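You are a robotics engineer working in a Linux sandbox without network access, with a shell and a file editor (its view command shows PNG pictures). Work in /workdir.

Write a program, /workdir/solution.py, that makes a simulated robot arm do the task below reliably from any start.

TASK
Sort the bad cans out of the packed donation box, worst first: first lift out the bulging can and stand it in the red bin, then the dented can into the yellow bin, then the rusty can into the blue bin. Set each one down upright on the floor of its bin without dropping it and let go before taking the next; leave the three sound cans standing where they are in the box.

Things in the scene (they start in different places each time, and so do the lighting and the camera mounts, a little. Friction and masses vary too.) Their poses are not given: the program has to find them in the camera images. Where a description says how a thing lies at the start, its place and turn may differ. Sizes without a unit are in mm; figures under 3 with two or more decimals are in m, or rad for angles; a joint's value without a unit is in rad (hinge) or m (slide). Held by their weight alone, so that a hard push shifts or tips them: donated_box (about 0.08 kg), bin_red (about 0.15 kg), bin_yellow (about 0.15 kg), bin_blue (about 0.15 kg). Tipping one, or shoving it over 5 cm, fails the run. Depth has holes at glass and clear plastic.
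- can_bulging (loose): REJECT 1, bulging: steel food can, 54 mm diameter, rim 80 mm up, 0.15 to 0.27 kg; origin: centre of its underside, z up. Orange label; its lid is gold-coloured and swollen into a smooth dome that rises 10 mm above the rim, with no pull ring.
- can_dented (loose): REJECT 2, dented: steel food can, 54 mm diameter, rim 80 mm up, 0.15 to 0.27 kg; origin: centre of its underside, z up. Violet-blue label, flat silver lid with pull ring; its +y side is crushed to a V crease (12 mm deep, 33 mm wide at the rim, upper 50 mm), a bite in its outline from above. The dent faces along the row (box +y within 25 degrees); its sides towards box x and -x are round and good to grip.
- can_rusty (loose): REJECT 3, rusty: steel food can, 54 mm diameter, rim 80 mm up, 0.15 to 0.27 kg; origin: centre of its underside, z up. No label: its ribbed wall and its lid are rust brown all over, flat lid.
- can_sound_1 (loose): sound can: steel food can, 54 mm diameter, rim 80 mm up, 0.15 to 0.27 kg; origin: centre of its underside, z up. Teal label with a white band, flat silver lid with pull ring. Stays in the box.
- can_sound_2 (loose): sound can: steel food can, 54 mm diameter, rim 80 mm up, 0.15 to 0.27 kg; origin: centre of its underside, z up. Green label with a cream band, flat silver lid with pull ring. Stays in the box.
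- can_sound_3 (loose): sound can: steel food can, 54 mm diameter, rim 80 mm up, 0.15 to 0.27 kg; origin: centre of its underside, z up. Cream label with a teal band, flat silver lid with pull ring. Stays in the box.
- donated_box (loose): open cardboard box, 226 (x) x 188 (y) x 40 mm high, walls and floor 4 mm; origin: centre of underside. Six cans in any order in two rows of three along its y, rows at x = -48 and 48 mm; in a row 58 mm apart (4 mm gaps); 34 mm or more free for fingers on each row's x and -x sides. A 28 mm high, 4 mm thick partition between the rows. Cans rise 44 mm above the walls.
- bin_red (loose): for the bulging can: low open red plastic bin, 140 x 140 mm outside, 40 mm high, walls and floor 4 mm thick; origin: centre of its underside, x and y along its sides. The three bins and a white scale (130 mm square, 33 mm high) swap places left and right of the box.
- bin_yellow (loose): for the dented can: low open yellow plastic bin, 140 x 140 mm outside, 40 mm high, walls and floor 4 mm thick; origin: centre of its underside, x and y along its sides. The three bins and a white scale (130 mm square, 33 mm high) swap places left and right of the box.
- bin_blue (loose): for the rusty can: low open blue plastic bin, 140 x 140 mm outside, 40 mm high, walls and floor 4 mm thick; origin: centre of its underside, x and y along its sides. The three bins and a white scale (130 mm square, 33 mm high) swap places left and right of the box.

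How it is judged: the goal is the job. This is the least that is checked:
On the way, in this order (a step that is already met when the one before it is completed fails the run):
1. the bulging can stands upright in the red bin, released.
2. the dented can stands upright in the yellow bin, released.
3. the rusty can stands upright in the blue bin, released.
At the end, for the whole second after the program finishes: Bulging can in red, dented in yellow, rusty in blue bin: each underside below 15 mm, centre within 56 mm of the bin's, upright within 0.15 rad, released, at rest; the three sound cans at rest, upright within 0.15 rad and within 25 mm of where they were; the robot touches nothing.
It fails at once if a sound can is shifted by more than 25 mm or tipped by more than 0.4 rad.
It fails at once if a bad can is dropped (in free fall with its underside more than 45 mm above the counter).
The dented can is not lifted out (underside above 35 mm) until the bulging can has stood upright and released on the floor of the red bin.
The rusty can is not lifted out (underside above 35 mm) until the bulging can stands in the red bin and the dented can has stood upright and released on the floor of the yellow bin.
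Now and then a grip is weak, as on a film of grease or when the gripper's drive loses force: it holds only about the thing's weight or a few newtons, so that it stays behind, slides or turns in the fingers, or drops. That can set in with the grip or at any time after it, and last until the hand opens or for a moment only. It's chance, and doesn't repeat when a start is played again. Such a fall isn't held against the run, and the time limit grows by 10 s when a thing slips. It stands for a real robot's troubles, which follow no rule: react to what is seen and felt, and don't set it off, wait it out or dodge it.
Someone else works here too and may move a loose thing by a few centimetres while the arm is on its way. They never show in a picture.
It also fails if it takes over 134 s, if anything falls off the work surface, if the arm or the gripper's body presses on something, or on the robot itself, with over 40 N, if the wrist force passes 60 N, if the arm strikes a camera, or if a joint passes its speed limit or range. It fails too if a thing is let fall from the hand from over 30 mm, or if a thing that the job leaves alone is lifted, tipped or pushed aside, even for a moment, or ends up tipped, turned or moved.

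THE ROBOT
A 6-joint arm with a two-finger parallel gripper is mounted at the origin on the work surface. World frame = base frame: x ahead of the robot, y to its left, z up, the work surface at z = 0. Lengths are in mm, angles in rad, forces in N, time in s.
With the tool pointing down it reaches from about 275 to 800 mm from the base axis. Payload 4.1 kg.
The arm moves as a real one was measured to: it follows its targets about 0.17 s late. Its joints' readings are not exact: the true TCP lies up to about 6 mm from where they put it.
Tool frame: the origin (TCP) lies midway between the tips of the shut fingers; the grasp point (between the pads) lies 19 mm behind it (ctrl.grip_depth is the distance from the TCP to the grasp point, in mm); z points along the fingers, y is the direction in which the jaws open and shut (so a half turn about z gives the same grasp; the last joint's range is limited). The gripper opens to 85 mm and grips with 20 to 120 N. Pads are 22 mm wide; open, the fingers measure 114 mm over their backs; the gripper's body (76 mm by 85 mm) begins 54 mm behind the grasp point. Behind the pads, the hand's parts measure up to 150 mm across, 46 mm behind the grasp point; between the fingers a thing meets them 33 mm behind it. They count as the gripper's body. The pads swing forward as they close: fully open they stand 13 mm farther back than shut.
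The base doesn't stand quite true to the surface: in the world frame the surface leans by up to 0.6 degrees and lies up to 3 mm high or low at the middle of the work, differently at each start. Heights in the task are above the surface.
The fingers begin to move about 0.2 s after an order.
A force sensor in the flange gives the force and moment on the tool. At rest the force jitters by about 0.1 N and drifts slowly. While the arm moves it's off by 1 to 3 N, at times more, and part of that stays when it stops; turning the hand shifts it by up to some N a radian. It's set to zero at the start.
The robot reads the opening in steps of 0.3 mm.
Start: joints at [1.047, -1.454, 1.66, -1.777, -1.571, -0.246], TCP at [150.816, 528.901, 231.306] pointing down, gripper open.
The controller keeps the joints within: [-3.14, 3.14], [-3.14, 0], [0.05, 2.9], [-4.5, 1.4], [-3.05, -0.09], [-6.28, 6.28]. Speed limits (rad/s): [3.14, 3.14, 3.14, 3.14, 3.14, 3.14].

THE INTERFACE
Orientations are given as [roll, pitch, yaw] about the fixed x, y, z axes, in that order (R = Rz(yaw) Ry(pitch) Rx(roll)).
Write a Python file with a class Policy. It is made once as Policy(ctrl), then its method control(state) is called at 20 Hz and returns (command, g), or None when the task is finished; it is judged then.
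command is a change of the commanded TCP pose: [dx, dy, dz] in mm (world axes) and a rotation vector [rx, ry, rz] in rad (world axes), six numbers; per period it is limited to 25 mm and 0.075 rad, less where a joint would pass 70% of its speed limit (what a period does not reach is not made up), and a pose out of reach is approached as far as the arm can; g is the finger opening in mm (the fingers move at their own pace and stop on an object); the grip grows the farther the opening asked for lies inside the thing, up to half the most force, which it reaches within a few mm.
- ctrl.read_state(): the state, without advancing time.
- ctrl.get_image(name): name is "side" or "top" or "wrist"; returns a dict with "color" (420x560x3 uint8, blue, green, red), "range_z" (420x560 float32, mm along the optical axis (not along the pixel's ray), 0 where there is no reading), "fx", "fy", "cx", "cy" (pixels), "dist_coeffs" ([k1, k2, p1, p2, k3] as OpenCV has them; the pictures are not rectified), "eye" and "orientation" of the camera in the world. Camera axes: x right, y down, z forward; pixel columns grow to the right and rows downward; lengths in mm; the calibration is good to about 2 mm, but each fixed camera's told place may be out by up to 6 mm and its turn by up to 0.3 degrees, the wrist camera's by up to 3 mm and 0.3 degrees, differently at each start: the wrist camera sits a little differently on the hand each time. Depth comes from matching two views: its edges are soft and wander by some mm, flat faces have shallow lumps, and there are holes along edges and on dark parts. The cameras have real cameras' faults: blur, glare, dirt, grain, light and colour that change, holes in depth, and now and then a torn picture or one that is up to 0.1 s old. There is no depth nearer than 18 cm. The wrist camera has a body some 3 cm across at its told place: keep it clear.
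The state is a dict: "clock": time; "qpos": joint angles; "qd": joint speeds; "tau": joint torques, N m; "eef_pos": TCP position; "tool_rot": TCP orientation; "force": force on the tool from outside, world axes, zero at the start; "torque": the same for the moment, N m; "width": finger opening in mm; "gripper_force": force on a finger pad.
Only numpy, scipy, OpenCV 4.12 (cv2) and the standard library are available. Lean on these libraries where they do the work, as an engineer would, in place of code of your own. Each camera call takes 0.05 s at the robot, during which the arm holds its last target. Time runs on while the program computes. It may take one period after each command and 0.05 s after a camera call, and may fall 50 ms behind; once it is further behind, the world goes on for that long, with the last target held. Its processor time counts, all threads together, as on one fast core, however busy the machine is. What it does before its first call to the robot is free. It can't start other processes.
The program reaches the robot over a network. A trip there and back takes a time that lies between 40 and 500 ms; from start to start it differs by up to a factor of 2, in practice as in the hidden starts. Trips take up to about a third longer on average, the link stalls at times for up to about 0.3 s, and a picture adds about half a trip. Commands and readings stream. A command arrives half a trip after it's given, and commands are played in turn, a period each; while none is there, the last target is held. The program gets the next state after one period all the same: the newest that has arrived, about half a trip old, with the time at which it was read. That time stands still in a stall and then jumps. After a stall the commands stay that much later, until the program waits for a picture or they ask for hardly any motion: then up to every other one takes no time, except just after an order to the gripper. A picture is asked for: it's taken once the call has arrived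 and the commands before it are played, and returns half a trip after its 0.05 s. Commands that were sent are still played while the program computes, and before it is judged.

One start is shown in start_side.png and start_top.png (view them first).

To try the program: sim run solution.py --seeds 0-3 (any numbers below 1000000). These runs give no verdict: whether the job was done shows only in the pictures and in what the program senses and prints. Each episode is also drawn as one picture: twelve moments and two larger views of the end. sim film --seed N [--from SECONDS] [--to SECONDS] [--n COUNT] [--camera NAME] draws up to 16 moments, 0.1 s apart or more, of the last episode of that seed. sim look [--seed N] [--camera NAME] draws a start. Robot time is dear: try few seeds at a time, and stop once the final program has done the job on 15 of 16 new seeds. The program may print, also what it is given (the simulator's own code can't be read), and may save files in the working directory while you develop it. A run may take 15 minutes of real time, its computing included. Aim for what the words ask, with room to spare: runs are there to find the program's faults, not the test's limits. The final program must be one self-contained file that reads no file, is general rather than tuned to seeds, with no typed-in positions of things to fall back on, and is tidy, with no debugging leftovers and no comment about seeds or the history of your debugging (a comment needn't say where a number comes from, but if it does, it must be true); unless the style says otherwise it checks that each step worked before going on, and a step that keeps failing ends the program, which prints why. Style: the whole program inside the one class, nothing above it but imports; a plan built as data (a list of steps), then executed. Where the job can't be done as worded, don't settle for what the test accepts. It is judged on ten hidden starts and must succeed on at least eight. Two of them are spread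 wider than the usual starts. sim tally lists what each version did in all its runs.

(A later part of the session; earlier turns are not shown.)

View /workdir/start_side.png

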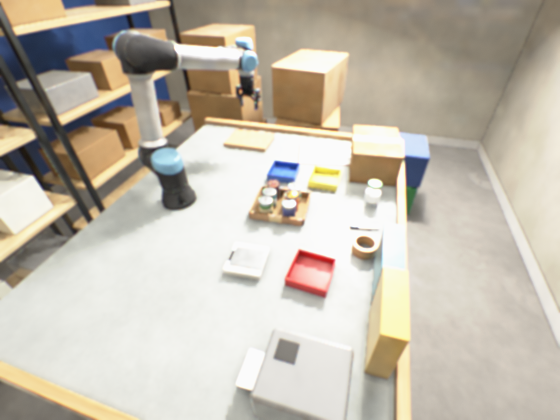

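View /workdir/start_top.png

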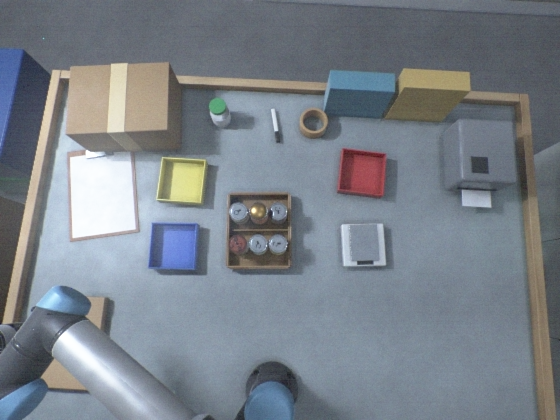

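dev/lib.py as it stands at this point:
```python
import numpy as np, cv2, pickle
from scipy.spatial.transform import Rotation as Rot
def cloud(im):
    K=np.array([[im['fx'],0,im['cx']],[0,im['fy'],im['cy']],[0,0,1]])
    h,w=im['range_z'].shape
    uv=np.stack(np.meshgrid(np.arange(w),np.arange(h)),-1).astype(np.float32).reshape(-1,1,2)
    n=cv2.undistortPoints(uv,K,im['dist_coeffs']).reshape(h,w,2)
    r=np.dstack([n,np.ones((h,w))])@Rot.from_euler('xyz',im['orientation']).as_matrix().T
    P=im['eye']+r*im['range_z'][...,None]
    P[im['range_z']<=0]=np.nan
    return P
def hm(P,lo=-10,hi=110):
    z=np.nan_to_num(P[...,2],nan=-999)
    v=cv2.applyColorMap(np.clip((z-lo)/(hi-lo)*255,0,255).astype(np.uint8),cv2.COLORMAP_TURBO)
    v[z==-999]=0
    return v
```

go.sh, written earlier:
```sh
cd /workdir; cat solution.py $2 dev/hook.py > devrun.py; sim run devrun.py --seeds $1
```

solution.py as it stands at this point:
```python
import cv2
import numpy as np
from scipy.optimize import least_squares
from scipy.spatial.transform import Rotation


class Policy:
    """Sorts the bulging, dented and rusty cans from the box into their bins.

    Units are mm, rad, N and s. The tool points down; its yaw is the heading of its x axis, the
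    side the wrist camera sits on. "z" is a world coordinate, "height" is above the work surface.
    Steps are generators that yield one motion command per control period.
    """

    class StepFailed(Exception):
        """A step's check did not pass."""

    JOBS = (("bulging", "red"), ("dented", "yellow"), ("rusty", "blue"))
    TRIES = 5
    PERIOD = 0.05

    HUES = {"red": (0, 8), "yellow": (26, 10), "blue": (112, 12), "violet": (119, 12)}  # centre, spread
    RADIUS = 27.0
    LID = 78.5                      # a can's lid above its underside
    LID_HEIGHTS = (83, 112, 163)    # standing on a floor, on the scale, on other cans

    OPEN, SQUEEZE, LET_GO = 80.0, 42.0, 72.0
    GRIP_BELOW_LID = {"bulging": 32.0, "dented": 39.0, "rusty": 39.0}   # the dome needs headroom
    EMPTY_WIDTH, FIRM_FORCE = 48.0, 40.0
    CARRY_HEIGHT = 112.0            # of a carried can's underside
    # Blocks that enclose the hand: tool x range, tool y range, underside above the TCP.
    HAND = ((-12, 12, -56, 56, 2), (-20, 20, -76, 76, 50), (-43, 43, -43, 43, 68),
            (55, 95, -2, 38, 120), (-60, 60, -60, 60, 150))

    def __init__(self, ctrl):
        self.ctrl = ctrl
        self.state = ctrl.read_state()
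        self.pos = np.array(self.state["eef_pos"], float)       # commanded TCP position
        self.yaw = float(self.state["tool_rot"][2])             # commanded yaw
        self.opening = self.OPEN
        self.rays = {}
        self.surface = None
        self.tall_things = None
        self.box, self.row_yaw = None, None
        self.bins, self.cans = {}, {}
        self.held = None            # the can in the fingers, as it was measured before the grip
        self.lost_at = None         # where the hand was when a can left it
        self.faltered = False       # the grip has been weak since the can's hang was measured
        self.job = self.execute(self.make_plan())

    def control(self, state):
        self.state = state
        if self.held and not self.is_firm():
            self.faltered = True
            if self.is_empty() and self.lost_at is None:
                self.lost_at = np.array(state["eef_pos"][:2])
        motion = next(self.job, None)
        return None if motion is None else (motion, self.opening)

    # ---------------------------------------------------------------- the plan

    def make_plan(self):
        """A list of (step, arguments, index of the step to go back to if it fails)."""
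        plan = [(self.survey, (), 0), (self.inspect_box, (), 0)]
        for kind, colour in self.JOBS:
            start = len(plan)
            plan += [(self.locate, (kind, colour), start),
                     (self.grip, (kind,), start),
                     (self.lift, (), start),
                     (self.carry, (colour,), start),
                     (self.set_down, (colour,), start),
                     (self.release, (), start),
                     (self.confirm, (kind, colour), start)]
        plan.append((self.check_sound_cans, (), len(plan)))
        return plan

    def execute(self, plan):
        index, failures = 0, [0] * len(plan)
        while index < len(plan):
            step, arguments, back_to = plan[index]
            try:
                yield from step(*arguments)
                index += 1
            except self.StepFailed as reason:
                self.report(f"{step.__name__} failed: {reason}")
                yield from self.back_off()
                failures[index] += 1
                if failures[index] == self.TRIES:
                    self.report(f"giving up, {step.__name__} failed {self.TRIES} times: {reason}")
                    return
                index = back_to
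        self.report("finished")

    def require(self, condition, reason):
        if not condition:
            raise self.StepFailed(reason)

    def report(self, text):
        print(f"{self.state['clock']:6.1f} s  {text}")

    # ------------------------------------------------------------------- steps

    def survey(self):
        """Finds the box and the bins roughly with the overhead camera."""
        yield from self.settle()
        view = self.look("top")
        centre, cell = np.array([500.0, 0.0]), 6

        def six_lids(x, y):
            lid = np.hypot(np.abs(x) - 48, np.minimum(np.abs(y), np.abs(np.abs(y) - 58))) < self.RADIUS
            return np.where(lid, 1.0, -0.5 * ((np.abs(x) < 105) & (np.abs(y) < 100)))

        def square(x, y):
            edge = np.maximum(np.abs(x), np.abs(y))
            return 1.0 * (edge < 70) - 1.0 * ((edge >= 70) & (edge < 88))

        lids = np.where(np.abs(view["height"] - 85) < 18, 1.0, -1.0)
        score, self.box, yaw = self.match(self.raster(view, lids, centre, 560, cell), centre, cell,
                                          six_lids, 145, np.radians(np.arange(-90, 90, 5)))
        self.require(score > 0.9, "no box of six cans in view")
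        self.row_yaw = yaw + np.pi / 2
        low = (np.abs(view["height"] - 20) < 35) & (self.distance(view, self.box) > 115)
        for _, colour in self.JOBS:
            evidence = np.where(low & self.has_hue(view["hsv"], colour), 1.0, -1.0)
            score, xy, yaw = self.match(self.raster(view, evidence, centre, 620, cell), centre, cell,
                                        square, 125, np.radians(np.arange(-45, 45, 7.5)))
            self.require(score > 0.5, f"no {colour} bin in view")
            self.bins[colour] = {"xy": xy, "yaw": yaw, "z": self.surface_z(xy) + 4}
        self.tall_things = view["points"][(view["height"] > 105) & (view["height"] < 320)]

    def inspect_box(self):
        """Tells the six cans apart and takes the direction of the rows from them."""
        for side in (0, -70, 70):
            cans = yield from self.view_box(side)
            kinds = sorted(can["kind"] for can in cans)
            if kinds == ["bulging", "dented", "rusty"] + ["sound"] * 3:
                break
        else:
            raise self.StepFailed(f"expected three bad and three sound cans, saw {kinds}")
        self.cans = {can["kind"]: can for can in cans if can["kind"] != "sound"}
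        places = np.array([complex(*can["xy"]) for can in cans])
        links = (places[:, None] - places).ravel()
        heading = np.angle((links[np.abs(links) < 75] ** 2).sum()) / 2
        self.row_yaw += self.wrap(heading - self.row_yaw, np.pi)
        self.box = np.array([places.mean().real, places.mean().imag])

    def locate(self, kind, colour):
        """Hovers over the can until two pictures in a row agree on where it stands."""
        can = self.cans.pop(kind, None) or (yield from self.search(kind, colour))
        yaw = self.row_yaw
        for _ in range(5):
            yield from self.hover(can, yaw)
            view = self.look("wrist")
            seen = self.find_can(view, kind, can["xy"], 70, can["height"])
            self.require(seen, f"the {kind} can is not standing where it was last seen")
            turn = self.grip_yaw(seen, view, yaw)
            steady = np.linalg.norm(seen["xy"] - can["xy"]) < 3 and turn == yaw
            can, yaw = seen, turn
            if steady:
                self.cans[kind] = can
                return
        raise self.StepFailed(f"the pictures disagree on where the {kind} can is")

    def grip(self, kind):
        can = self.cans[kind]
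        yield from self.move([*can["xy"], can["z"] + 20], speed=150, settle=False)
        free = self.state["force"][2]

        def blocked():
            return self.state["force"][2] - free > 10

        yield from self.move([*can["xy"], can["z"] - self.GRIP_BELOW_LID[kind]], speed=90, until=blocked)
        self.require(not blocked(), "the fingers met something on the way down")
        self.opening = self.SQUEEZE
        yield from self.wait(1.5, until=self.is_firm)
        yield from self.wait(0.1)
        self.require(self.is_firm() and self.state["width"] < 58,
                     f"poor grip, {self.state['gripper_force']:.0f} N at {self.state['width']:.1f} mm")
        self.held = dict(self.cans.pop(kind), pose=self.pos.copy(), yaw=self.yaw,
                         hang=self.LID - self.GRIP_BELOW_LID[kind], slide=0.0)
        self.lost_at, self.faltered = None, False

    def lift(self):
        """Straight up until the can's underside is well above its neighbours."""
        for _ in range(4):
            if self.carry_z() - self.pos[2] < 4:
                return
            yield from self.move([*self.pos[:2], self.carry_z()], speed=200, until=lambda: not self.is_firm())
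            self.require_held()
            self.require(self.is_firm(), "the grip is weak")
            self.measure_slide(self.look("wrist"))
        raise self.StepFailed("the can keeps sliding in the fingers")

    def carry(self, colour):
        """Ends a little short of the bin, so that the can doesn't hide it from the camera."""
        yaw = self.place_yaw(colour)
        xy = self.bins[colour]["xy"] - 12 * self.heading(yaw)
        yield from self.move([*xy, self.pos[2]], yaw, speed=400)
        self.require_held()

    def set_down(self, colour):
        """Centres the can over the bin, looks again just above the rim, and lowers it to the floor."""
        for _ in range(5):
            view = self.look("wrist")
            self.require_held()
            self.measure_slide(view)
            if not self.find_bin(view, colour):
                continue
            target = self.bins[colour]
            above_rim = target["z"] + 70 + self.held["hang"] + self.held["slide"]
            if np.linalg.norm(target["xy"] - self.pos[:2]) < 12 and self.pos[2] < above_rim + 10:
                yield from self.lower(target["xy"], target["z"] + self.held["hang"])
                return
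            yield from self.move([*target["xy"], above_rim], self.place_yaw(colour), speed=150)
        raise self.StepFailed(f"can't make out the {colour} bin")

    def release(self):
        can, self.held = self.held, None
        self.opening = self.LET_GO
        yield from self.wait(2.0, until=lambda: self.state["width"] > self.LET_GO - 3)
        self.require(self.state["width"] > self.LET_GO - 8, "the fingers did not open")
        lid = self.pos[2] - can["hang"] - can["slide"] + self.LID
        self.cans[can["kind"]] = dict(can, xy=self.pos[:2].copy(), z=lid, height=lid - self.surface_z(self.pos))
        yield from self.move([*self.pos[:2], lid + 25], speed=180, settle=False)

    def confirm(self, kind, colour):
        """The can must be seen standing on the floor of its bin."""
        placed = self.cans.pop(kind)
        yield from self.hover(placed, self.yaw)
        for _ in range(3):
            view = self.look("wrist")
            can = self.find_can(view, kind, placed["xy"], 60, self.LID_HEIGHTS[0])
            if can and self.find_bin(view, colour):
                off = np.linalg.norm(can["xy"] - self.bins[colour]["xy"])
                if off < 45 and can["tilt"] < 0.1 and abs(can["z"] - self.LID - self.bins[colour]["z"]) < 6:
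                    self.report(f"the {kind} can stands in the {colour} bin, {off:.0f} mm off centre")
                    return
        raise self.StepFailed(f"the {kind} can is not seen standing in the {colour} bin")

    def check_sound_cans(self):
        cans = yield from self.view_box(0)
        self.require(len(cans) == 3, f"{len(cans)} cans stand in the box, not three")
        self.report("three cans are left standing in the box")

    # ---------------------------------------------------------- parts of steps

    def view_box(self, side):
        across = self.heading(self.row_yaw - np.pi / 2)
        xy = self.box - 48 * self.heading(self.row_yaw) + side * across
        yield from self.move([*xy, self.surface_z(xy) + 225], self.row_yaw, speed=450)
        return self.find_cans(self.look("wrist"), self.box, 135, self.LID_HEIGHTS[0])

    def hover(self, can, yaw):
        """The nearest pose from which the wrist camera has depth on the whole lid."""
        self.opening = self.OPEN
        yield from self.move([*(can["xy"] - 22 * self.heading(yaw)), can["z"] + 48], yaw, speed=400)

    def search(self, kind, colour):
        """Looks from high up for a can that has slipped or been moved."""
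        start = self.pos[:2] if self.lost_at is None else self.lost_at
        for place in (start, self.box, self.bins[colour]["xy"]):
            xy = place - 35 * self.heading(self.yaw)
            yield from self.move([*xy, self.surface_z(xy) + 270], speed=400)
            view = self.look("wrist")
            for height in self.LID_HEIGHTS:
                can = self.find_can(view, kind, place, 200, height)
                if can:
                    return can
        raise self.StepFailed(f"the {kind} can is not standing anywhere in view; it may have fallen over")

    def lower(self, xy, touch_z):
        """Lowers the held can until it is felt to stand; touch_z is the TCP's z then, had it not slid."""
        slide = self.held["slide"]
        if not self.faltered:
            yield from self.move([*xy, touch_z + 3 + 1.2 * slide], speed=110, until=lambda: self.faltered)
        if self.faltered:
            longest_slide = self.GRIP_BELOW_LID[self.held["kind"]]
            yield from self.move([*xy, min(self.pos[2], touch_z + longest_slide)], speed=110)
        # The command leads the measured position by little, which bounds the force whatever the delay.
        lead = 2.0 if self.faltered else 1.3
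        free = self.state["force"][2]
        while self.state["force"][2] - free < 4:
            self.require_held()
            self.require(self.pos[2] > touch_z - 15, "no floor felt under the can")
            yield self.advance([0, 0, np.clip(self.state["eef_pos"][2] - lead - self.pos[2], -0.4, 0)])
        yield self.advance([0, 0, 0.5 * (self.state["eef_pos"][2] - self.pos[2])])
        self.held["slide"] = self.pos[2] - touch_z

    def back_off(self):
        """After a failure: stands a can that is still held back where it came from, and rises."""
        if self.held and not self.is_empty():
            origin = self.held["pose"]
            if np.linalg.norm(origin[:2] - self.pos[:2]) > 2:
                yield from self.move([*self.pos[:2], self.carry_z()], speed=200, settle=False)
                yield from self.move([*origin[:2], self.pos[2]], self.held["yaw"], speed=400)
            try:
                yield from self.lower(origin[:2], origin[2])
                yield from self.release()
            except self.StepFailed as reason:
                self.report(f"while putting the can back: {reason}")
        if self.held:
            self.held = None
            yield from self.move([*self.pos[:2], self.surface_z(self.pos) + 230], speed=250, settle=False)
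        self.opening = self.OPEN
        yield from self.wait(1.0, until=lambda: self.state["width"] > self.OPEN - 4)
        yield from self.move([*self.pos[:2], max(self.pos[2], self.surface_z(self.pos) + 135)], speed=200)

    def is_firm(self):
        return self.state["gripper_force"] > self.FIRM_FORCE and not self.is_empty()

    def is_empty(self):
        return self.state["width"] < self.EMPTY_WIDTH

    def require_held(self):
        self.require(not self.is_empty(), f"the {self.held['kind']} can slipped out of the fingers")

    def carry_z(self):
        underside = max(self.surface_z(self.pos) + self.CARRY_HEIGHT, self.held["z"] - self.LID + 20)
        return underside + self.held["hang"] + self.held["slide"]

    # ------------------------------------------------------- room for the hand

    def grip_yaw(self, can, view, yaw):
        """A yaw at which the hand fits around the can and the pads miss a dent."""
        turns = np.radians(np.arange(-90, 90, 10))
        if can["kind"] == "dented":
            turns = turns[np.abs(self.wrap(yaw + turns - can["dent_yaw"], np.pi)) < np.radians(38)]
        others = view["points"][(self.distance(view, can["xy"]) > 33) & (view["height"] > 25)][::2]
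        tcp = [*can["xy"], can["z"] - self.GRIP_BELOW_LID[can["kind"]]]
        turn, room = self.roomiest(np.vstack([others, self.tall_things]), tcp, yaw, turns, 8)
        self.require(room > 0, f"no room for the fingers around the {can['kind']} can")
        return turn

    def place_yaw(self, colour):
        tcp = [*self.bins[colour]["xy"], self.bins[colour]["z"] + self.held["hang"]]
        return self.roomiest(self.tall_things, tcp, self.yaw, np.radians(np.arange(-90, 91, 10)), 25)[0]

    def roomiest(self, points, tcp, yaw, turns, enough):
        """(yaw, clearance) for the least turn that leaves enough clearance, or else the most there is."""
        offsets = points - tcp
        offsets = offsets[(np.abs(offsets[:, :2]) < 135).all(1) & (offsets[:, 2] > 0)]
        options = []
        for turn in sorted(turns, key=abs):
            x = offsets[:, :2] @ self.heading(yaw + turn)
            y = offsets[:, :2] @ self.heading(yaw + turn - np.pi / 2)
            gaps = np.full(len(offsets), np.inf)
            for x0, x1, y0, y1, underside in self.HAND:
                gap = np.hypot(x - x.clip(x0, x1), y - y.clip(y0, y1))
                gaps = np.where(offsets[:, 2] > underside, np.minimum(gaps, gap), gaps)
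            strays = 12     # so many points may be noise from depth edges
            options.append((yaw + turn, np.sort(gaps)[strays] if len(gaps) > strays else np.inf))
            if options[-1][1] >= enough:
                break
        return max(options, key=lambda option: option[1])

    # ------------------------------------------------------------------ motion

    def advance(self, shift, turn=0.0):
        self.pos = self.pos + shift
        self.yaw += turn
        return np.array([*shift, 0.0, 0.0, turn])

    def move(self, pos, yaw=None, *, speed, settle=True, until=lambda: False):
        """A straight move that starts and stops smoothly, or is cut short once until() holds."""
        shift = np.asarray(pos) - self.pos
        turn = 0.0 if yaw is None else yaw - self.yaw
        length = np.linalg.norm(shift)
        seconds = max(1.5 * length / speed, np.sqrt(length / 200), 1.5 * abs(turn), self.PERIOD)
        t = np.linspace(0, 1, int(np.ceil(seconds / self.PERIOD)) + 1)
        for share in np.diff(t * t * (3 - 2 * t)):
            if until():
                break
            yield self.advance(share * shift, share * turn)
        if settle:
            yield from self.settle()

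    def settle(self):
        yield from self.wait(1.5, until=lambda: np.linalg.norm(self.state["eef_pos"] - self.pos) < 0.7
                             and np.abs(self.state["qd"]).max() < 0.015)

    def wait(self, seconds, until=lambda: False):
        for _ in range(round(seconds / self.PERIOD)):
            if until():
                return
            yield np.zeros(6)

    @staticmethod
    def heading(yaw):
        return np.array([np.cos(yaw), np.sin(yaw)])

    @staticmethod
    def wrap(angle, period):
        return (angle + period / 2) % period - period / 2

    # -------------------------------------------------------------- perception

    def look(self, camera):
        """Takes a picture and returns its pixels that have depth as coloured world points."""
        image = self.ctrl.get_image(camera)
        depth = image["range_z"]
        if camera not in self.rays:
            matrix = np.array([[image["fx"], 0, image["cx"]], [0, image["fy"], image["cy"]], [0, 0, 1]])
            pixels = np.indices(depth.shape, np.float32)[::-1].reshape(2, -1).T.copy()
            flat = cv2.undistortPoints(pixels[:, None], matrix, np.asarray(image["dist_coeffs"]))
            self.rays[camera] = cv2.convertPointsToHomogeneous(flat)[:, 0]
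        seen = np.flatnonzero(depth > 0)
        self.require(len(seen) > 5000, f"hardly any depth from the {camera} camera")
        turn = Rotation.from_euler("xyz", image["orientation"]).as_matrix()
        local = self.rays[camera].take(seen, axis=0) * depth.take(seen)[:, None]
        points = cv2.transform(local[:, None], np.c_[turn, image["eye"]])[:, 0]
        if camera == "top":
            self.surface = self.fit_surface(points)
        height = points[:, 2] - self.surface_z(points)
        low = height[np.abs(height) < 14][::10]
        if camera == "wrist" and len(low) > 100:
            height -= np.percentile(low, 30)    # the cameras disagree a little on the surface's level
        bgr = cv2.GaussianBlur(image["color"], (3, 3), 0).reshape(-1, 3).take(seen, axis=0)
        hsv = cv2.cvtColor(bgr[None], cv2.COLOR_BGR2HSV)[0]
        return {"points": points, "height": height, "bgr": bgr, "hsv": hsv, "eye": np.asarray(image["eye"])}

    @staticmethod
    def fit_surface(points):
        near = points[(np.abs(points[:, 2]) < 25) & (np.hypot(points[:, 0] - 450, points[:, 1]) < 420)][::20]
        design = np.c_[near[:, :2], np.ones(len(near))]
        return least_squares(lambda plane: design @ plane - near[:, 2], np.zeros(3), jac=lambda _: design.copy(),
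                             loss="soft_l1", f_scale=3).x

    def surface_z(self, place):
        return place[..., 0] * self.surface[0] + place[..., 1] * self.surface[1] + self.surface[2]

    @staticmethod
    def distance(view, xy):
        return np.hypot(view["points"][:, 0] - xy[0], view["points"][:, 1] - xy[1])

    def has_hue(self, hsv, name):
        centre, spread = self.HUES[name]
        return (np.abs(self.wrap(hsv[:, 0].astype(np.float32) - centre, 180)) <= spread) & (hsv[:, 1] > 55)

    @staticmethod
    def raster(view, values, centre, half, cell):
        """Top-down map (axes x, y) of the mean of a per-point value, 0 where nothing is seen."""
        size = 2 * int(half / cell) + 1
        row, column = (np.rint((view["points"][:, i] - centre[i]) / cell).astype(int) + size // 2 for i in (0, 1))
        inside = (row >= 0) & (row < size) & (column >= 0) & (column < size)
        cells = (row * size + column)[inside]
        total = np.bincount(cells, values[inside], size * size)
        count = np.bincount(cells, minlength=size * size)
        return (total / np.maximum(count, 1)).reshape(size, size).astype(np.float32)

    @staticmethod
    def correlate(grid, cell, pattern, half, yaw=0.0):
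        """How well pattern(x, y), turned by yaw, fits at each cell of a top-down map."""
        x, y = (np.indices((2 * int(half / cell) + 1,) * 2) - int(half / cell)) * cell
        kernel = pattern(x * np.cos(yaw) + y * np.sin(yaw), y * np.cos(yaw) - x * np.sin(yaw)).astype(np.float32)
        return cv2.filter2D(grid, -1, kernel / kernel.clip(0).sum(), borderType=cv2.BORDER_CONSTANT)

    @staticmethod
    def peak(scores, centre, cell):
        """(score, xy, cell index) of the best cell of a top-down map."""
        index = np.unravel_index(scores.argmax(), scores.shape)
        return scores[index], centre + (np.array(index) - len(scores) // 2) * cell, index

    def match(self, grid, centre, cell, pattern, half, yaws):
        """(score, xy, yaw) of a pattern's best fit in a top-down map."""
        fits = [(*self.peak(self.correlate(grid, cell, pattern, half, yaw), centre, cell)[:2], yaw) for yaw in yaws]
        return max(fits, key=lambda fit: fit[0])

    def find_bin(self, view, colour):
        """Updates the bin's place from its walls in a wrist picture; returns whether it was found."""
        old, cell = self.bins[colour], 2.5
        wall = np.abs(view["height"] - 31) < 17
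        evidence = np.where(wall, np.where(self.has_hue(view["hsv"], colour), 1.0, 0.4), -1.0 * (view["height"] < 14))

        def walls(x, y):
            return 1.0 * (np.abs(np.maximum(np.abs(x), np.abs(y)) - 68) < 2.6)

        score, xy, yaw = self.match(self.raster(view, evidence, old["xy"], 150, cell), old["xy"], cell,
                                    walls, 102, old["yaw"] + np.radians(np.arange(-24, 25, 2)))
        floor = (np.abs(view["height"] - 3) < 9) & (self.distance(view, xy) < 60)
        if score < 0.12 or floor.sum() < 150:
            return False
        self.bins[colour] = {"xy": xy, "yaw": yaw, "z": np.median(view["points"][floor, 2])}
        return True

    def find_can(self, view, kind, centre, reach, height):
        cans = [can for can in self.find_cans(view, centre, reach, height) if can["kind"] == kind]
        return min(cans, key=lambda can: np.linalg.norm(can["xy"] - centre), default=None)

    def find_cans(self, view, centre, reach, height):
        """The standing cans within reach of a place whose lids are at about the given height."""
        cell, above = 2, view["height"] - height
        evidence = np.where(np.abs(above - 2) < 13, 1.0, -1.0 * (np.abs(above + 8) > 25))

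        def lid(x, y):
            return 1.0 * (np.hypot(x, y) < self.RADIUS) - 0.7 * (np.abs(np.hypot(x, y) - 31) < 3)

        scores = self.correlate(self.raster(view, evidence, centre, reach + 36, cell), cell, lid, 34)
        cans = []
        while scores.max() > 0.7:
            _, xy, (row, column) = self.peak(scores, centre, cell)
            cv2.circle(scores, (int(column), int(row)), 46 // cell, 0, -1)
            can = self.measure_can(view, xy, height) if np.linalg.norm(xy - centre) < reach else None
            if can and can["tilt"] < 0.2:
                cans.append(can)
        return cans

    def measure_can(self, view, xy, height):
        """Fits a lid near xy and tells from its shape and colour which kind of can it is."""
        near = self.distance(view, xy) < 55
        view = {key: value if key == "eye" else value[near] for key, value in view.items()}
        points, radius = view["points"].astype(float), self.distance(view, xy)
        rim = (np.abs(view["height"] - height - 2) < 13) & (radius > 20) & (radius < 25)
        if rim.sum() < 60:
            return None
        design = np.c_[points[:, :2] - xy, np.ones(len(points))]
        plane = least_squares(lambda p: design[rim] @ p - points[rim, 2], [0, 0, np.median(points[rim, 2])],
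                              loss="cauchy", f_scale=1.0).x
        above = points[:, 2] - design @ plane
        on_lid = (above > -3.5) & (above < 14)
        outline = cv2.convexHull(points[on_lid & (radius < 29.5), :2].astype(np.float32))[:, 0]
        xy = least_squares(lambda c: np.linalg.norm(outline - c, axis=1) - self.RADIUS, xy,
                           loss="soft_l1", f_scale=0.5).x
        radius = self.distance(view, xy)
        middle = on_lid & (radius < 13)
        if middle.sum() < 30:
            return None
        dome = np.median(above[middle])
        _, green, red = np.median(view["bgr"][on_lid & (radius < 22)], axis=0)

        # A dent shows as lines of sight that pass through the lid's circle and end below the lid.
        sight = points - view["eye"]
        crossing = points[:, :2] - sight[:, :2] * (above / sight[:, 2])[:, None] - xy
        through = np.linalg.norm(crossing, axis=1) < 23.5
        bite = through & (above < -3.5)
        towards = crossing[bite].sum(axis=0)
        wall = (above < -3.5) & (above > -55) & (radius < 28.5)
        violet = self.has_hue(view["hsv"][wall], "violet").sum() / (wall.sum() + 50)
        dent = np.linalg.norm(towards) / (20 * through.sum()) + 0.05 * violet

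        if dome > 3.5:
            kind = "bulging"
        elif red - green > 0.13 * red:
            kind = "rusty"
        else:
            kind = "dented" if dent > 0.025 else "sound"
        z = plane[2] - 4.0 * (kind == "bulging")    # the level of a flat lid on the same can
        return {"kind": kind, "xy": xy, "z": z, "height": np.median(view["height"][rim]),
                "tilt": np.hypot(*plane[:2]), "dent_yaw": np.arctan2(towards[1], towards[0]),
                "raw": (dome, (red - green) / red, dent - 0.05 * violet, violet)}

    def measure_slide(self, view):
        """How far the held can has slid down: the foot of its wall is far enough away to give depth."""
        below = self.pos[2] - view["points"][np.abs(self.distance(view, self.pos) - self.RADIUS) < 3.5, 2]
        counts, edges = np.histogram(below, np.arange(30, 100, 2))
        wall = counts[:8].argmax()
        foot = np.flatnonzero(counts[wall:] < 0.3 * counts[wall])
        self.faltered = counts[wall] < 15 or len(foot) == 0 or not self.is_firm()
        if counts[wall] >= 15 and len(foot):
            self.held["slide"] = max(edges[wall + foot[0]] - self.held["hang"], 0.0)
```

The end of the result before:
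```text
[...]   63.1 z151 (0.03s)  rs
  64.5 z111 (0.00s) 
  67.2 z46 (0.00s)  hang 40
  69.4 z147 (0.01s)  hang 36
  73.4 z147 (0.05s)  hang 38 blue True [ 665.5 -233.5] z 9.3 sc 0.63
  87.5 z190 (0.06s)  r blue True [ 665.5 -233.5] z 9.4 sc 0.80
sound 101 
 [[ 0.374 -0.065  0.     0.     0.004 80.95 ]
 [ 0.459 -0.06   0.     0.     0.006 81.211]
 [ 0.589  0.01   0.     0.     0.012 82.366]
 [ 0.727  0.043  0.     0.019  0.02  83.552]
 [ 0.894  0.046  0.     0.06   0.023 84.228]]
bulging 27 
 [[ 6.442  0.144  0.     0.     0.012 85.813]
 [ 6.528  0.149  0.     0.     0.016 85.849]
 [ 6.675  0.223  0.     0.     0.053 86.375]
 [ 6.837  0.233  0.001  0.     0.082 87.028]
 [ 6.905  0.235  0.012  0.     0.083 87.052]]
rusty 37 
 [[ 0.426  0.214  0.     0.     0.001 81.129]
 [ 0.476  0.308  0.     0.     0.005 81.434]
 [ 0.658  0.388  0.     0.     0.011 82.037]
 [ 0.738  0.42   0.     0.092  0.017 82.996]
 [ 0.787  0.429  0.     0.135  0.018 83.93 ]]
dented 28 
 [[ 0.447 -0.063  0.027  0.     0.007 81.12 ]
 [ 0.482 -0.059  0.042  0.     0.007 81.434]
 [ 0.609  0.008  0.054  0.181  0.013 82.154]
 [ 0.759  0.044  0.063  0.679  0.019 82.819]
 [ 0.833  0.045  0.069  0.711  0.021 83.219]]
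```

```bash
cd /workdir; python3 - <<'E'
s=open('solution.py').read()
def rep(a,b):
    global s
    assert s.count(a)==1,a
    s=s.replace(a,b)
rep('''            self.faltered = True
            if self.is_empty()''','''            self.faltered = True
            self.held["doubt"] = 12.0
            if self.is_empty()''')
rep('''slide=0.0)''','''slide=0.0, doubt=3.0)''')
rep('''        yield from self.wait(1.5, until=self.is_firm)
        yield from self.wait(0.1)
''','''        yield from self.wait(2.5, until=lambda: self.state["gripper_force"] > 3 or self.is_empty())
        touched = self.state["clock"]
        yield from self.wait(1.0, until=lambda: self.state["clock"] > touched + 0.15)
''')
a=s.index('        slide = self.held["slide"]\n'); b=s.index('    def back_off')
s=s[:a]+'''        aloft = self.state["force"][2]
        longest_slide = self.GRIP_BELOW_LID[self.held["kind"]]
        if not self.faltered:
            margin = min(self.held["slide"] + self.held["doubt"], longest_slide)
            yield from self.move([*xy, min(self.pos[2], touch_z + margin)], speed=110, until=lambda: self.faltered)
        if self.faltered:
            yield from self.move([*xy, min(self.pos[2], touch_z + longest_slide)], speed=110)
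        contact = min(self.state["force"][2] + 4, aloft + 8)
        deadline = self.state["clock"] + 20
        while self.state["force"][2] < contact:
            self.require_held()
            self.require(self.pos[2] > touch_z - 15 and self.state["clock"] < deadline, "no floor felt under the can")
            # The command leads the measured position by little, which bounds the force whatever the delay.
            lead = 2.0 if self.pos[2] > touch_z + 4 else 1.3
            yield self.advance([0, 0, np.clip(self.state["eef_pos"][2] - lead - self.pos[2], -0.4, 0)])
        yield self.advance([0, 0, 0.5 * (self.state["eef_pos"][2] - self.pos[2])])
        self.held["slide"] = self.pos[2] - touch_z

'''+s[b:]
rep('''        if self.held:
            self.held = None
            yield from self.move([*self.pos[:2], self.surface_z(self.pos) + 230], speed=250, settle=False)
        self.opening''','''        slipped_out, self.held = self.held and self.is_empty(), None
        if slipped_out:
            yield from self.move([*self.pos[:2], self.surface_z(self.pos) + 230], speed=250, settle=False)
        self.opening''')
rep('''        yield from self.wait(1.5, until=lambda: np.linalg.norm(self.state["eef_pos"] - self.pos) < 0.7
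                             and np.abs(self.state["qd"]).max() < 0.015)
''','''        def error():
            return np.linalg.norm(self.state["eef_pos"] - self.pos)

        yield from self.wait(2.5, until=lambda: error() < 0.7 and np.abs(self.state["qd"]).max() < 0.015)
        if error() > 4:     # the controller dropped motion that was out of reach
            self.pos = np.array(self.state["eef_pos"], float)
''')
a=s.index('        points, radius = view["points"].astype(float)'); b=s.index('        radius = self.distance(view, xy)\n        middle')
s=s[:a]+'''        points = view["points"].astype(float)
        for _ in range(2):
            radius = self.distance(view, xy)
            rim = (np.abs(view["height"] - height - 2) < 13) & (radius > 20) & (radius < 25)
            if rim.sum() < 60:
                return None
            design = np.c_[points[:, :2] - xy, np.ones(len(points))]
            plane = least_squares(lambda p: design[rim] @ p - points[rim, 2], [0, 0, np.median(points[rim, 2])],
                                  loss="cauchy", f_scale=1.0).x
            above = points[:, 2] - design @ plane
            on_lid = (above > -3.5) & (above < 14)
            outline = cv2.convexHull(points[on_lid & (radius < 29.5), :2].astype(np.float32))[:, 0]
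            xy = least_squares(lambda c: np.linalg.norm(outline - c, axis=1) - self.RADIUS, xy,
                               loss="soft_l1", f_scale=0.5).x
'''+s[b:]
rep('dent > 0.025','dent > 0.018')
rep('edges[wall + foot[0]] - self','edges[wall + foot[0]] + 1 - self')
rep('self.surface = None','self.surface = np.zeros(3)   # plane coefficients: z = a x + b y + c')
open('solution.py','w').write(s)
E
cd dev; python3 t2.py '[pr]_*.pkl' | tail -24; mkdir old; mv *.pkl old; bash go.sh 4-7
```

```text
sound 101 
 [[ 0.426 -0.065  0.     0.     0.002 80.874]
 [ 0.516 -0.06   0.     0.     0.004 81.202]
 [ 0.626  0.01   0.     0.     0.013 82.345]
 [ 0.767  0.043  0.     0.019  0.019 83.504]
 [ 0.884  0.046  0.     0.062  0.023 84.337]]
bulging 27 
 [[ 6.519  0.146  0.     0.     0.004 85.657]
 [ 6.568  0.149  0.     0.     0.013 85.837]
 [ 6.716  0.221  0.     0.     0.024 86.356]
 [ 6.87   0.233  0.     0.     0.052 86.979]
 [ 6.92   0.235  0.     0.     0.058 87.02 ]]
rusty 37 
 [[ 0.566  0.214  0.     0.     0.001 81.111]
 [ 0.571  0.308  0.     0.     0.004 81.366]
 [ 0.673  0.388  0.     0.     0.014 82.027]
 [ 0.774  0.42   0.     0.092  0.017 82.976]
 [ 0.844  0.429  0.     0.135  0.019 83.87 ]]
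dented 28 
 [[ 0.508 -0.063  0.028  0.     0.002 81.082]
 [ 0.583 -0.062  0.042  0.     0.005 81.32 ]
 [ 0.693  0.008  0.056  0.182  0.012 82.078]
 [ 0.845  0.042  0.064  0.678  0.019 82.745]
 [ 0.86   0.044  0.077  0.715  0.02  83.198]]
seed 4: ran (70.21 s, 0.15 s of it while the program computed)
  peaks (forces smoothed over 0.04 s; joint_speed as a share of its limit): {'wrist_N': 14.71, 'joint_speed': 0.34}
  printed:
      17.9 s  the bulging can stands in the red bin, 2 mm off centre
      32.9 s  the dented can stands in the yellow bin, 2 mm off centre
      38.6 s  lift failed: the grip is weak
      45.8 s  lift failed: the grip is weak
      66.3 s  the rusty can stands in the blue bin, 2 mm off centre
      68.6 s  three cans are left standing in the box
      68.6 s  finished
    LOG 26359550
seed 5: ran (64.65 s, 0.14 s of it while the program computed)
  peaks (forces smoothed over 0.04 s; joint_speed as a share of its limit): {'wrist_N': 17.94, 'joint_speed': 0.38}
  printed:
      17.5 s  the bulging can stands in the red bin, 2 mm off centre
      23.1 s  lift failed: the grip is weak
      45.0 s  the dented can stands in the yellow bin, 3 mm off centre
      60.9 s  the rusty can stands in the blue bin, 3 mm off centre
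      63.0 s  three cans are left standing in the box
      63.0 s  finished
    LOG 26347765
seed 6: ran (52.05 s, 0.14 s of it while the program computed)
  peaks (forces smoothed over 0.04 s; joint_speed as a share of its limit): {'wrist_N': 16.44, 'joint_speed': 0.48}
  printed:
      18.0 s  the bulging can stands in the red bin, 2 mm off centre
      33.1 s  the dented can stands in the yellow bin, 3 mm off centre
      48.2 s  the rusty can stands in the blue bin, 3 mm off centre
      50.4 s  three cans are left standing in the box
      50.4 s  finished
    LOG 26340538
seed 7: ran (54.08 s, 0.2 s of it while the program computed)
  peaks (forces smoothed over 0.04 s; joint_speed as a share of its limit): {'wrist_N': 16.42, 'joint_speed': 0.42}
  printed:
      18.2 s  the bulging can stands in the red bin, 1 mm off centre
      34.1 s  the dented can stands in the yellow bin, 2 mm off centre
      50.1 s  the rusty can stands in the blue bin, 1 mm off centre
      52.3 s  three cans are left standing in the box
      52.3 s  finished
    LOG 26338554
seed 4 drawn, picture: /workdir/pics/film_11_4.png
seed 5 drawn, picture: /workdir/pics/film_11_5.png
seed 6 drawn, picture: /workdir/pics/film_11_6.png
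seed 7 drawn, picture: /workdir/pics/film_11_7.png
4 run
```

View /workdir/pics/film_11_4.png

```bash
cd /workdir/dev; cat > ev.py <<'E'
from lib import *
import glob,sys
for f in sorted(glob.glob(sys.argv[1])):
    ims,log=pickle.load(open(f,'rb'))
    t0=None; seg=[]
    for st,p,g in log+[(log[-1][0],0,80)]:
        if g==42: seg.append(st)
        elif seg:
            T=np.array([s['clock'] for s in seg]);F=np.array([s['gripper_force'] for s in seg]);W=np.array([s['width'] for s in seg]);Z=np.array([s['eef_pos'][2] for s in seg])
            i=np.argmax(F>3); w=np.flatnonzero(F[i+1:]<40)+i+1; o=''
            if len(w):
                l=np.flatnonzero(W<48)
                o='weak at +%.2f for %.2f F %.0f z %.0f'%(T[w[0]]-T[i],T[w[-1]]-T[w[0]],F[w[min(1,len(w)-1)]],Z[w[0]])+(' lost +%.2f z %.0f'%(T[l[0]]-T[w[0]],Z[l[0]]) if len(l) else '')
                print(f,'t %.1f hold %.1f'%(T[i],T[-1]-T[i]),o)
            seg=[]
E
python3 ev.py 'r_*.pkl'; python3 -c "
from lib import *
ims,log=pickle.load(open('r_26359550.pkl','rb'))
for st,p,g in log[::2]:
    if 36.5<st['clock']<48: print(round(st['clock'],2),g,round(st['width'],1),round(st['gripper_force'],1),st['force'].round(1),st['eef_pos'][2].round(1),p[2].round(1))
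"
```

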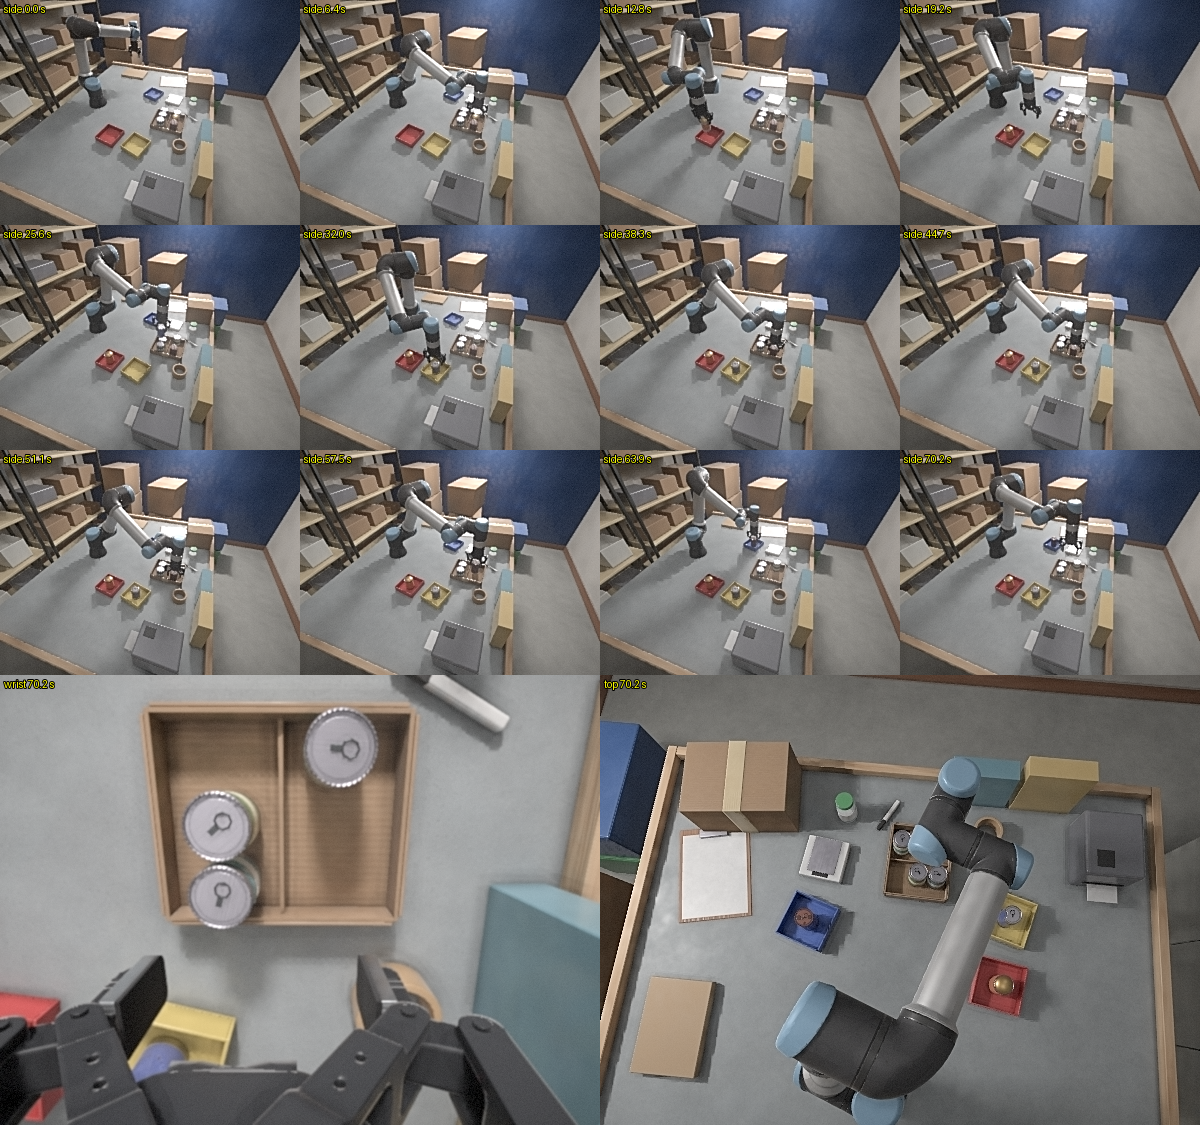

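```text
r_26347765.pkl t 22.3 hold 6.1 weak at +0.29 for 5.80 F 12 z 45
r_26359550.pkl t 37.9 hold 1.2 weak at +0.30 for 0.94 F 19 z 47
r_26359550.pkl t 45.2 hold 5.0 weak at +0.25 for 4.80 F 12 z 47
36.59 80.0 79.9 0.0 [ 1.2 -0.4  0.6] 81.6 56.0
36.7 80.0 79.9 0.0 [ 0.7 -0.4 -0.8] 72.5 50.4
36.77 80.0 79.9 0.0 [ 1.4 -0.6 -0.1] 66.2 47.2
36.88 80.0 79.9 0.0 [ 1.3 -0.3 -0.8] 58.7 46.8
36.99 80.0 79.9 0.0 [ 1.7 -0.9 -0.2] 52.0 46.8
37.09 80.0 79.9 0.0 [ 1.7 -0.5 -1. ] 48.6 46.8
37.19 80.0 79.9 0.0 [ 1.8 -0.6 -0.9] 47.3 46.8
37.27 42.0 79.9 0.0 [ 1.1 -0.3 -0.3] 47.0 46.8
37.27 42.0 79.9 0.0 [ 1.1 -0.3 -0.3] 47.0 46.8
37.49 42.0 79.9 0.0 [ 1.3 -0.3 -0.6] 46.8 46.8
37.59 42.0 79.9 0.0 [ 1.3 -0.1 -0.7] 46.8 46.8
37.68 42.0 79.9 0.0 [ 1.3 -0.2 -0.5] 46.8 46.8
37.79 42.0 74.3 0.0 [ 1.5 -0.4 -0.9] 46.8 46.8
37.89 42.0 60.2 0.0 [ 1.6 -0.2 -0.7] 46.8 46.8
37.99 42.0 53.0 64.2 [ 1.3 -0.7  1.4] 47.1 46.8
38.08 42.0 53.0 64.1 [ 1.3 -0.4  2.5] 47.1 46.8
38.16 42.0 53.0 64.1 [ 1.2 -0.3  2.7] 47.1 47.8
38.29 42.0 53.7 19.4 [ 1.6 -0.7  1. ] 46.9 50.9
38.39 42.0 53.7 19.2 [ 1.4 -1.  -2.1] 47.0 50.9
38.46 42.0 53.7 19.2 [ 1.7  0.  -2.1] 47.9 50.9
38.6 42.0 53.7 19.0 [ 1.4 -0.4 -1.9] 50.1 50.9
38.68 42.0 53.7 18.8 [ 1.2 -0.4 -2. ] 50.5 50.9
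38.8 42.0 53.7 18.7 [ 1.3 -0.4 -2.3] 50.6 50.1
38.83 42.0 53.7 18.7 [ 1.4 -0.4 -2.4] 50.6 49.3
39.0 42.0 53.7 19.0 [-0.7 -0.1  1.3] 50.6 49.3
39.09 42.0 53.7 19.1 [0.2 0.1 1.8] 50.4 49.2
39.18 42.0 53.7 19.4 [-0.2  0.1  1.9] 49.9 49.6
39.29 72.0 53.7 19.4 [-0.2 -0.2  1.7] 49.6 49.6
39.38 72.0 53.7 19.4 [-0.1 -0.5  1.8] 49.4 49.6
39.49 72.0 53.7 19.3 [ 1.1 -0.2 -0.7] 49.5 49.6
39.59 72.0 59.3 0.0 [ 1.3 -0.3 -0. ] 49.5 49.6
39.67 72.0 70.8 0.0 [1.4 0.2 0.2] 49.6 49.6
39.78 72.0 72.1 0.0 [ 1.4  0.2 -0. ] 49.6 54.1
39.88 72.0 72.1 0.0 [ 1.4  0.3 -0. ] 49.6 65.5
39.99 72.0 72.1 0.0 [ 1.4 -0.4 -0.4] 50.6 80.2
40.08 72.0 72.1 0.0 [ 1.3  0.  -1.2] 55.2 94.9
40.19 72.0 72.1 0.0 [ 1.2 -0.5 -0.9] 65.6 106.2
40.19 72.0 72.1 0.0 [ 1.2 -0.5 -0.9] 65.6 110.8
40.39 80.0 72.1 0.0 [ 1.5 -0.4  0.7] 90.9 110.8
40.48 80.0 72.1 0.0 [ 0.9 -0.7 -0.9] 98.4 110.8
40.57 80.0 72.1 0.0 [ 1.7 -0.6  0.2] 104.1 110.8
40.67 80.0 72.1 0.0 [ 1.7 -0.   0.3] 108.8 110.8
40.79 80.0 78.6 0.0 [ 1.4 -0.7  0.1] 110.3 110.8
40.87 80.0 79.9 0.0 [ 1.7 -0.9 -0.3] 110.6 115.0
40.97 80.0 79.9 0.0 [ 1.7 -0.6 -0.2] 110.7 124.2
41.06 80.0 79.9 0.0 [ 1.9 -0.5 -0.4] 110.7 133.5
41.18 80.0 79.9 0.0 [ 1.3 -0.8 -0.7] 111.7 137.7
41.3 80.0 79.9 0.0 [ 1.2 -0.  -1. ] 117.4 137.7
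41.4 80.0 79.9 0.0 [ 1.2 -0.5 -0.2] 125.6 137.7
41.49 80.0 79.9 0.0 [ 2.3 -0.5 -0.5] 132.3 137.7
41.58 80.0 79.9 0.0 [ 1.1 -0.5  0.1] 135.8 137.7
41.68 80.0 79.9 0.0 [ 1.2 -0.9  0.1] 137.1 137.7
41.77 80.0 79.9 0.0 [ 1.7 -1.  -0. ] 137.5 137.4
41.89 80.0 79.9 0.0 [ 1.9 -1.1 -0.2] 137.6 136.1
42.0 80.0 79.9 0.0 [ 1.8 -0.7  0.3] 137.6 134.5
42.08 80.0 79.9 0.0 [ 0.7  0.5 -0.2] 137.3 133.8
42.19 80.0 79.9 0.0 [ 1.7 -1.1  0.4] 136.1 133.8
42.29 80.0 79.9 0.0 [ 1.2 -0.6 -0.1] 134.8 133.8
42.4 80.0 79.9 0.0 [ 1.2 -0.2  0.2] 134.1 133.8
42.49 80.0 79.9 0.0 [ 1.8 -0.3 -0.2] 133.8 133.8
42.88 80.0 79.9 0.0 [ 2.  -0.3  0.3] 133.8 130.2
42.97 80.0 79.9 0.0 [ 2.  -0.1 -0.1] 133.8 122.1
43.08 80.0 79.9 0.0 [1.6 0.2 0.3] 132.7 113.1
43.17 80.0 79.9 0.0 [ 0.6 -0.9  0.4] 130.2 106.8
43.26 80.0 79.9 0.0 [ 1.3 -1.6  0.1] 124.9 105.4
43.38 80.0 79.9 0.0 [ 1.7 -0.2  1.1] 115.9 102.2
43.48 80.0 79.9 0.0 [ 1.8 -0.2 -0.5] 109.7 96.6
43.57 80.0 79.9 0.0 [ 2.3 -0.3  0.7] 106.6 89.2
43.67 80.0 79.9 0.0 [0.6 0.1 0.5] 102.9 80.7
43.74 80.0 79.9 0.0 [ 1.8 -0.5  0.4] 99.7 71.9
43.88 80.0 79.9 0.0 [ 2.1 -1.  -0.7] 91.1 63.4
43.96 80.0 79.9 0.0 [ 2.6 -0.4  0.3] 84.6 56.0
44.07 80.0 79.9 0.0 [ 1.9  0.2 -0.2] 75.4 50.4
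44.17 80.0 79.9 0.0 [ 2.1 -0.3  0.8] 67.0 47.2
44.27 80.0 79.9 0.0 [ 0.4 -0.5  0.1] 59.3 46.8
44.38 80.0 79.9 0.0 [0.8 0.2 0.1] 52.8 46.8
44.47 80.0 79.9 0.0 [ 1.2 -0.1 -0.2] 49.2 46.8
44.58 80.0 79.9 0.0 [ 1.4 -0.   1.3] 47.4 46.8
44.67 42.0 79.9 0.0 [ 1.8 -0.2  1.1] 47.0 46.8
44.77 42.0 79.9 0.0 [ 1.3 -0.3  1. ] 46.9 46.8
44.88 42.0 79.9 0.0 [ 1.4 -0.6  0.9] 46.8 46.8
44.98 42.0 79.9 0.0 [ 1.3 -0.6  0.9] 46.8 46.8
45.08 42.0 70.8 0.0 [ 1.6 -0.5  0.7] 46.8 46.8
45.17 42.0 56.5 0.0 [ 1.6 -0.2  1. ] 46.8 46.8
45.28 42.0 53.0 64.4 [ 0.4 -1.   3.1] 47.1 46.8
45.37 42.0 53.0 64.4 [ 0.8 -1.1  3.3] 47.1 46.8
45.48 42.0 53.7 14.2 [ 1.1 -0.9  0.9] 46.9 47.9
45.58 42.0 53.7 11.4 [ 0.9 -1.1  1.4] 46.9 47.9
45.67 42.0 53.7 11.3 [ 1.6 -1.3  0.6] 46.9 47.9
45.77 42.0 53.7 11.2 [ 1.1 -0.8 -0.4] 47.3 47.9
45.87 42.0 53.7 11.2 [ 1.2 -1.3 -0.4] 47.6 47.5
45.98 42.0 53.7 11.2 [ 1.  -0.9 -0.6] 47.7 46.7
46.06 42.0 53.7 11.2 [ 1.1 -1.  -0.5] 47.8 46.4
46.17 42.0 53.7 11.4 [-0.2 -0.8  1.4] 47.6 46.4
46.27 42.0 53.7 11.4 [-0.3 -1.   1.6] 47.0 46.0
46.37 42.0 53.7 11.4 [-0.2 -0.8  2.1] 46.7 45.5
46.47 42.0 53.7 11.3 [-0.1 -0.6  1.8] 46.5 45.3
46.55 42.0 53.7 11.3 [ 0.  -0.8  1.5] 46.3 45.1
46.67 42.0 53.7 11.3 [ 0.2 -0.4  1.8] 45.8 44.8
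46.77 42.0 53.7 11.3 [ 0.2 -0.3  1.6] 45.5 44.3
46.88 42.0 53.7 11.3 [ 0.6 -0.3  1.7] 45.3 44.1
46.96 42.0 53.7 11.3 [ 0.5 -0.6  1.5] 45.0 43.9
47.06 42.0 53.7 11.3 [ 0.3 -0.8  1.4] 44.6 43.4
47.17 42.0 53.7 11.3 [ 0.3 -1.5  1.6] 44.3 43.2
47.27 42.0 53.7 11.3 [ 0.5 -1.2  1.1] 44.1 42.9
47.27 42.0 53.7 11.3 [ 0.5 -1.2  1.1] 44.1 42.8
47.47 42.0 53.7 11.3 [ 0.1 -1.5  1.8] 43.4 42.4
47.55 42.0 53.7 11.3 [-0.1 -1.4  1.3] 43.2 42.0
47.66 42.0 53.7 11.3 [ 0.2 -1.2  1.2] 42.9 41.7
47.78 42.0 53.7 11.3 [ 0.3 -1.2  1.2] 42.5 41.4
47.88 42.0 53.7 11.3 [ 0.5 -0.5  1.4] 42.1 41.1
47.98 42.0 53.7 11.3 [ 0.8 -0.4  1.3] 41.9 40.7
```

```bash
cd /workdir; python3 - <<'E'
s=open('solution.py').read()
def rep(a,b):
    global s
    assert s.count(a)==1,a
    s=s.replace(a,b)
rep('''            self.require_held()
            self.require(self.pos[2] > touch_z - 15''','''            self.require_held()
            if not self.is_firm() and self.state["eef_pos"][2] < touch_z - 2:
                break       # a weak grip slides down the standing can without building up force
            self.require(self.pos[2] > touch_z - 15''')
open('solution.py','w').write(s)
E
cat > dev/drop.py <<'E'


_B0 = Policy
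class Policy(_B0):
    _n=0; _done=(); _open=0
    def carry(s,colour):
        g=super().carry(colour)
        start=s.pos[:2].copy(); L=np.linalg.norm(s.bins[colour]['xy']-start)
        if not hasattr(s,'_rng'): s._rng=np.random.default_rng(int(abs(start[0])*100))
        f=s._rng.uniform(0,1)
        for m in g:
            if colour not in s._done and np.linalg.norm(s.pos[:2]-start)>f*L*0.9:
                s._done+=(colour,); s._open=10; s.report('INJECT %.2f'%f)
            yield m
    def control(s,st):
        r=super().control(st)
        if r is not None and s._open>0:
            s._open-=1; return r[0],55.5
        return r
E
bash dev/go.sh 8-11 dev/drop.py
```

```text
seed 8: ran (79.31 s, 0.14 s of it while the program computed)
  peaks (forces smoothed over 0.04 s; joint_speed as a share of its limit): {'wrist_N': 8.31, 'joint_speed': 0.39}; upsets: ['bin_red was moved 16 mm at 6.6 s']
  printed:
      10.1 s  INJECT 0.86
      12.5 s  set_down failed: the bulging can slipped out of the fingers
      19.8 s  locate failed: the bulging can is not standing where it was last seen
      28.7 s  locate failed: the bulging can is not standing where it was last seen
      37.0 s  locate failed: the bulging can is not standing where it was last seen
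      43.6 s  locate failed: the bulging can is not standing anywhere in view; it may have fallen over
      71.0 s  confirm failed: the bulging can is not seen standing in the red bin
      77.5 s  locate failed: the bulging can is not standing anywhere in view; it may have fallen over
      77.8 s  giving up, locate failed 5 times: the bulging can is not standing anywhere in view; it may have fallen over
    LOG 26447591
seed 9: ran (44.49 s, 0.12 s of it while the program computed)
  peaks (forces smoothed over 0.04 s; joint_speed as a share of its limit): {'wrist_N': 9.23, 'joint_speed': 0.41}; upsets: ['bin_red was moved 22 mm at 10.9 s']
  printed:
      10.1 s  INJECT 0.24
      11.6 s  carry failed: the bulging can slipped out of the fingers
      18.7 s  locate failed: the bulging can is not standing anywhere in view; it may have fallen over
      24.7 s  locate failed: the bulging can is not standing anywhere in view; it may have fallen over
      30.7 s  locate failed: the bulging can is not standing anywhere in view; it may have fallen over
      36.7 s  locate failed: the bulging can is not standing anywhere in view; it may have fallen over
      42.6 s  locate failed: the bulging can is not standing anywhere in view; it may have fallen over
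      43.0 s  giving up, locate failed 5 times: the bulging can is not standing anywhere in view; it may have fallen over
    LOG 26420508
seed 10: ran (65.64 s, 0.13 s of it while the program computed)
  peaks (forces smoothed over 0.04 s; joint_speed as a share of its limit): {'wrist_N': 10.07, 'joint_speed': 0.32}
  printed:
      10.4 s  INJECT 0.53
      11.8 s  carry failed: the bulging can slipped out of the fingers
      28.2 s  the bulging can stands in the red bin, 1 mm off centre
      35.7 s  INJECT 0.54
      36.8 s  carry failed: the dented can slipped out of the fingers
      43.3 s  locate failed: the dented can is not standing anywhere in view; it may have fallen over
      48.4 s  locate failed: the dented can is not standing anywhere in view; it may have fallen over
      53.6 s  locate failed: the dented can is not standing anywhere in view; it may have fallen over
      58.7 s  locate failed: the dented can is not standing anywhere in view; it may have fallen over
      63.8 s  locate failed: the dented can is not standing anywhere in view; it may have fallen over
      64.1 s  giving up, locate failed 5 times: the dented can is not standing anywhere in view; it may have fallen over
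    LOG 26436728
seed 11: ran (41.66 s, 0.13 s of it while the program computed)
  peaks (forces smoothed over 0.04 s; joint_speed as a share of its limit): {'wrist_N': 9.02, 'joint_speed': 0.38}
  printed:
      10.1 s  INJECT 0.32
      11.5 s  carry failed: the bulging can slipped out of the fingers
      18.2 s  locate failed: the bulging can is not standing anywhere in view; it may have fallen over
      23.6 s  locate failed: the bulging can is not standing anywhere in view; it may have fallen over
      29.0 s  locate failed: the bulging can is not standing anywhere in view; it may have fallen over
      34.3 s  locate failed: the bulging can is not standing anywhere in view; it may have fallen over
      39.9 s  locate failed: the bulging can is not standing anywhere in view; it may have fallen over
      40.2 s  giving up, locate failed 5 times: the bulging can is not standing anywhere in view; it may have fallen over
    LOG 26417071
seed 8 drawn, picture: /workdir/pics/film_15_8.png
seed 9 drawn, picture: /workdir/pics/film_15_9.png
seed 10 drawn, picture: /workdir/pics/film_15_10.png
seed 11 drawn, picture: /workdir/pics/film_15_11.png
4 run
```

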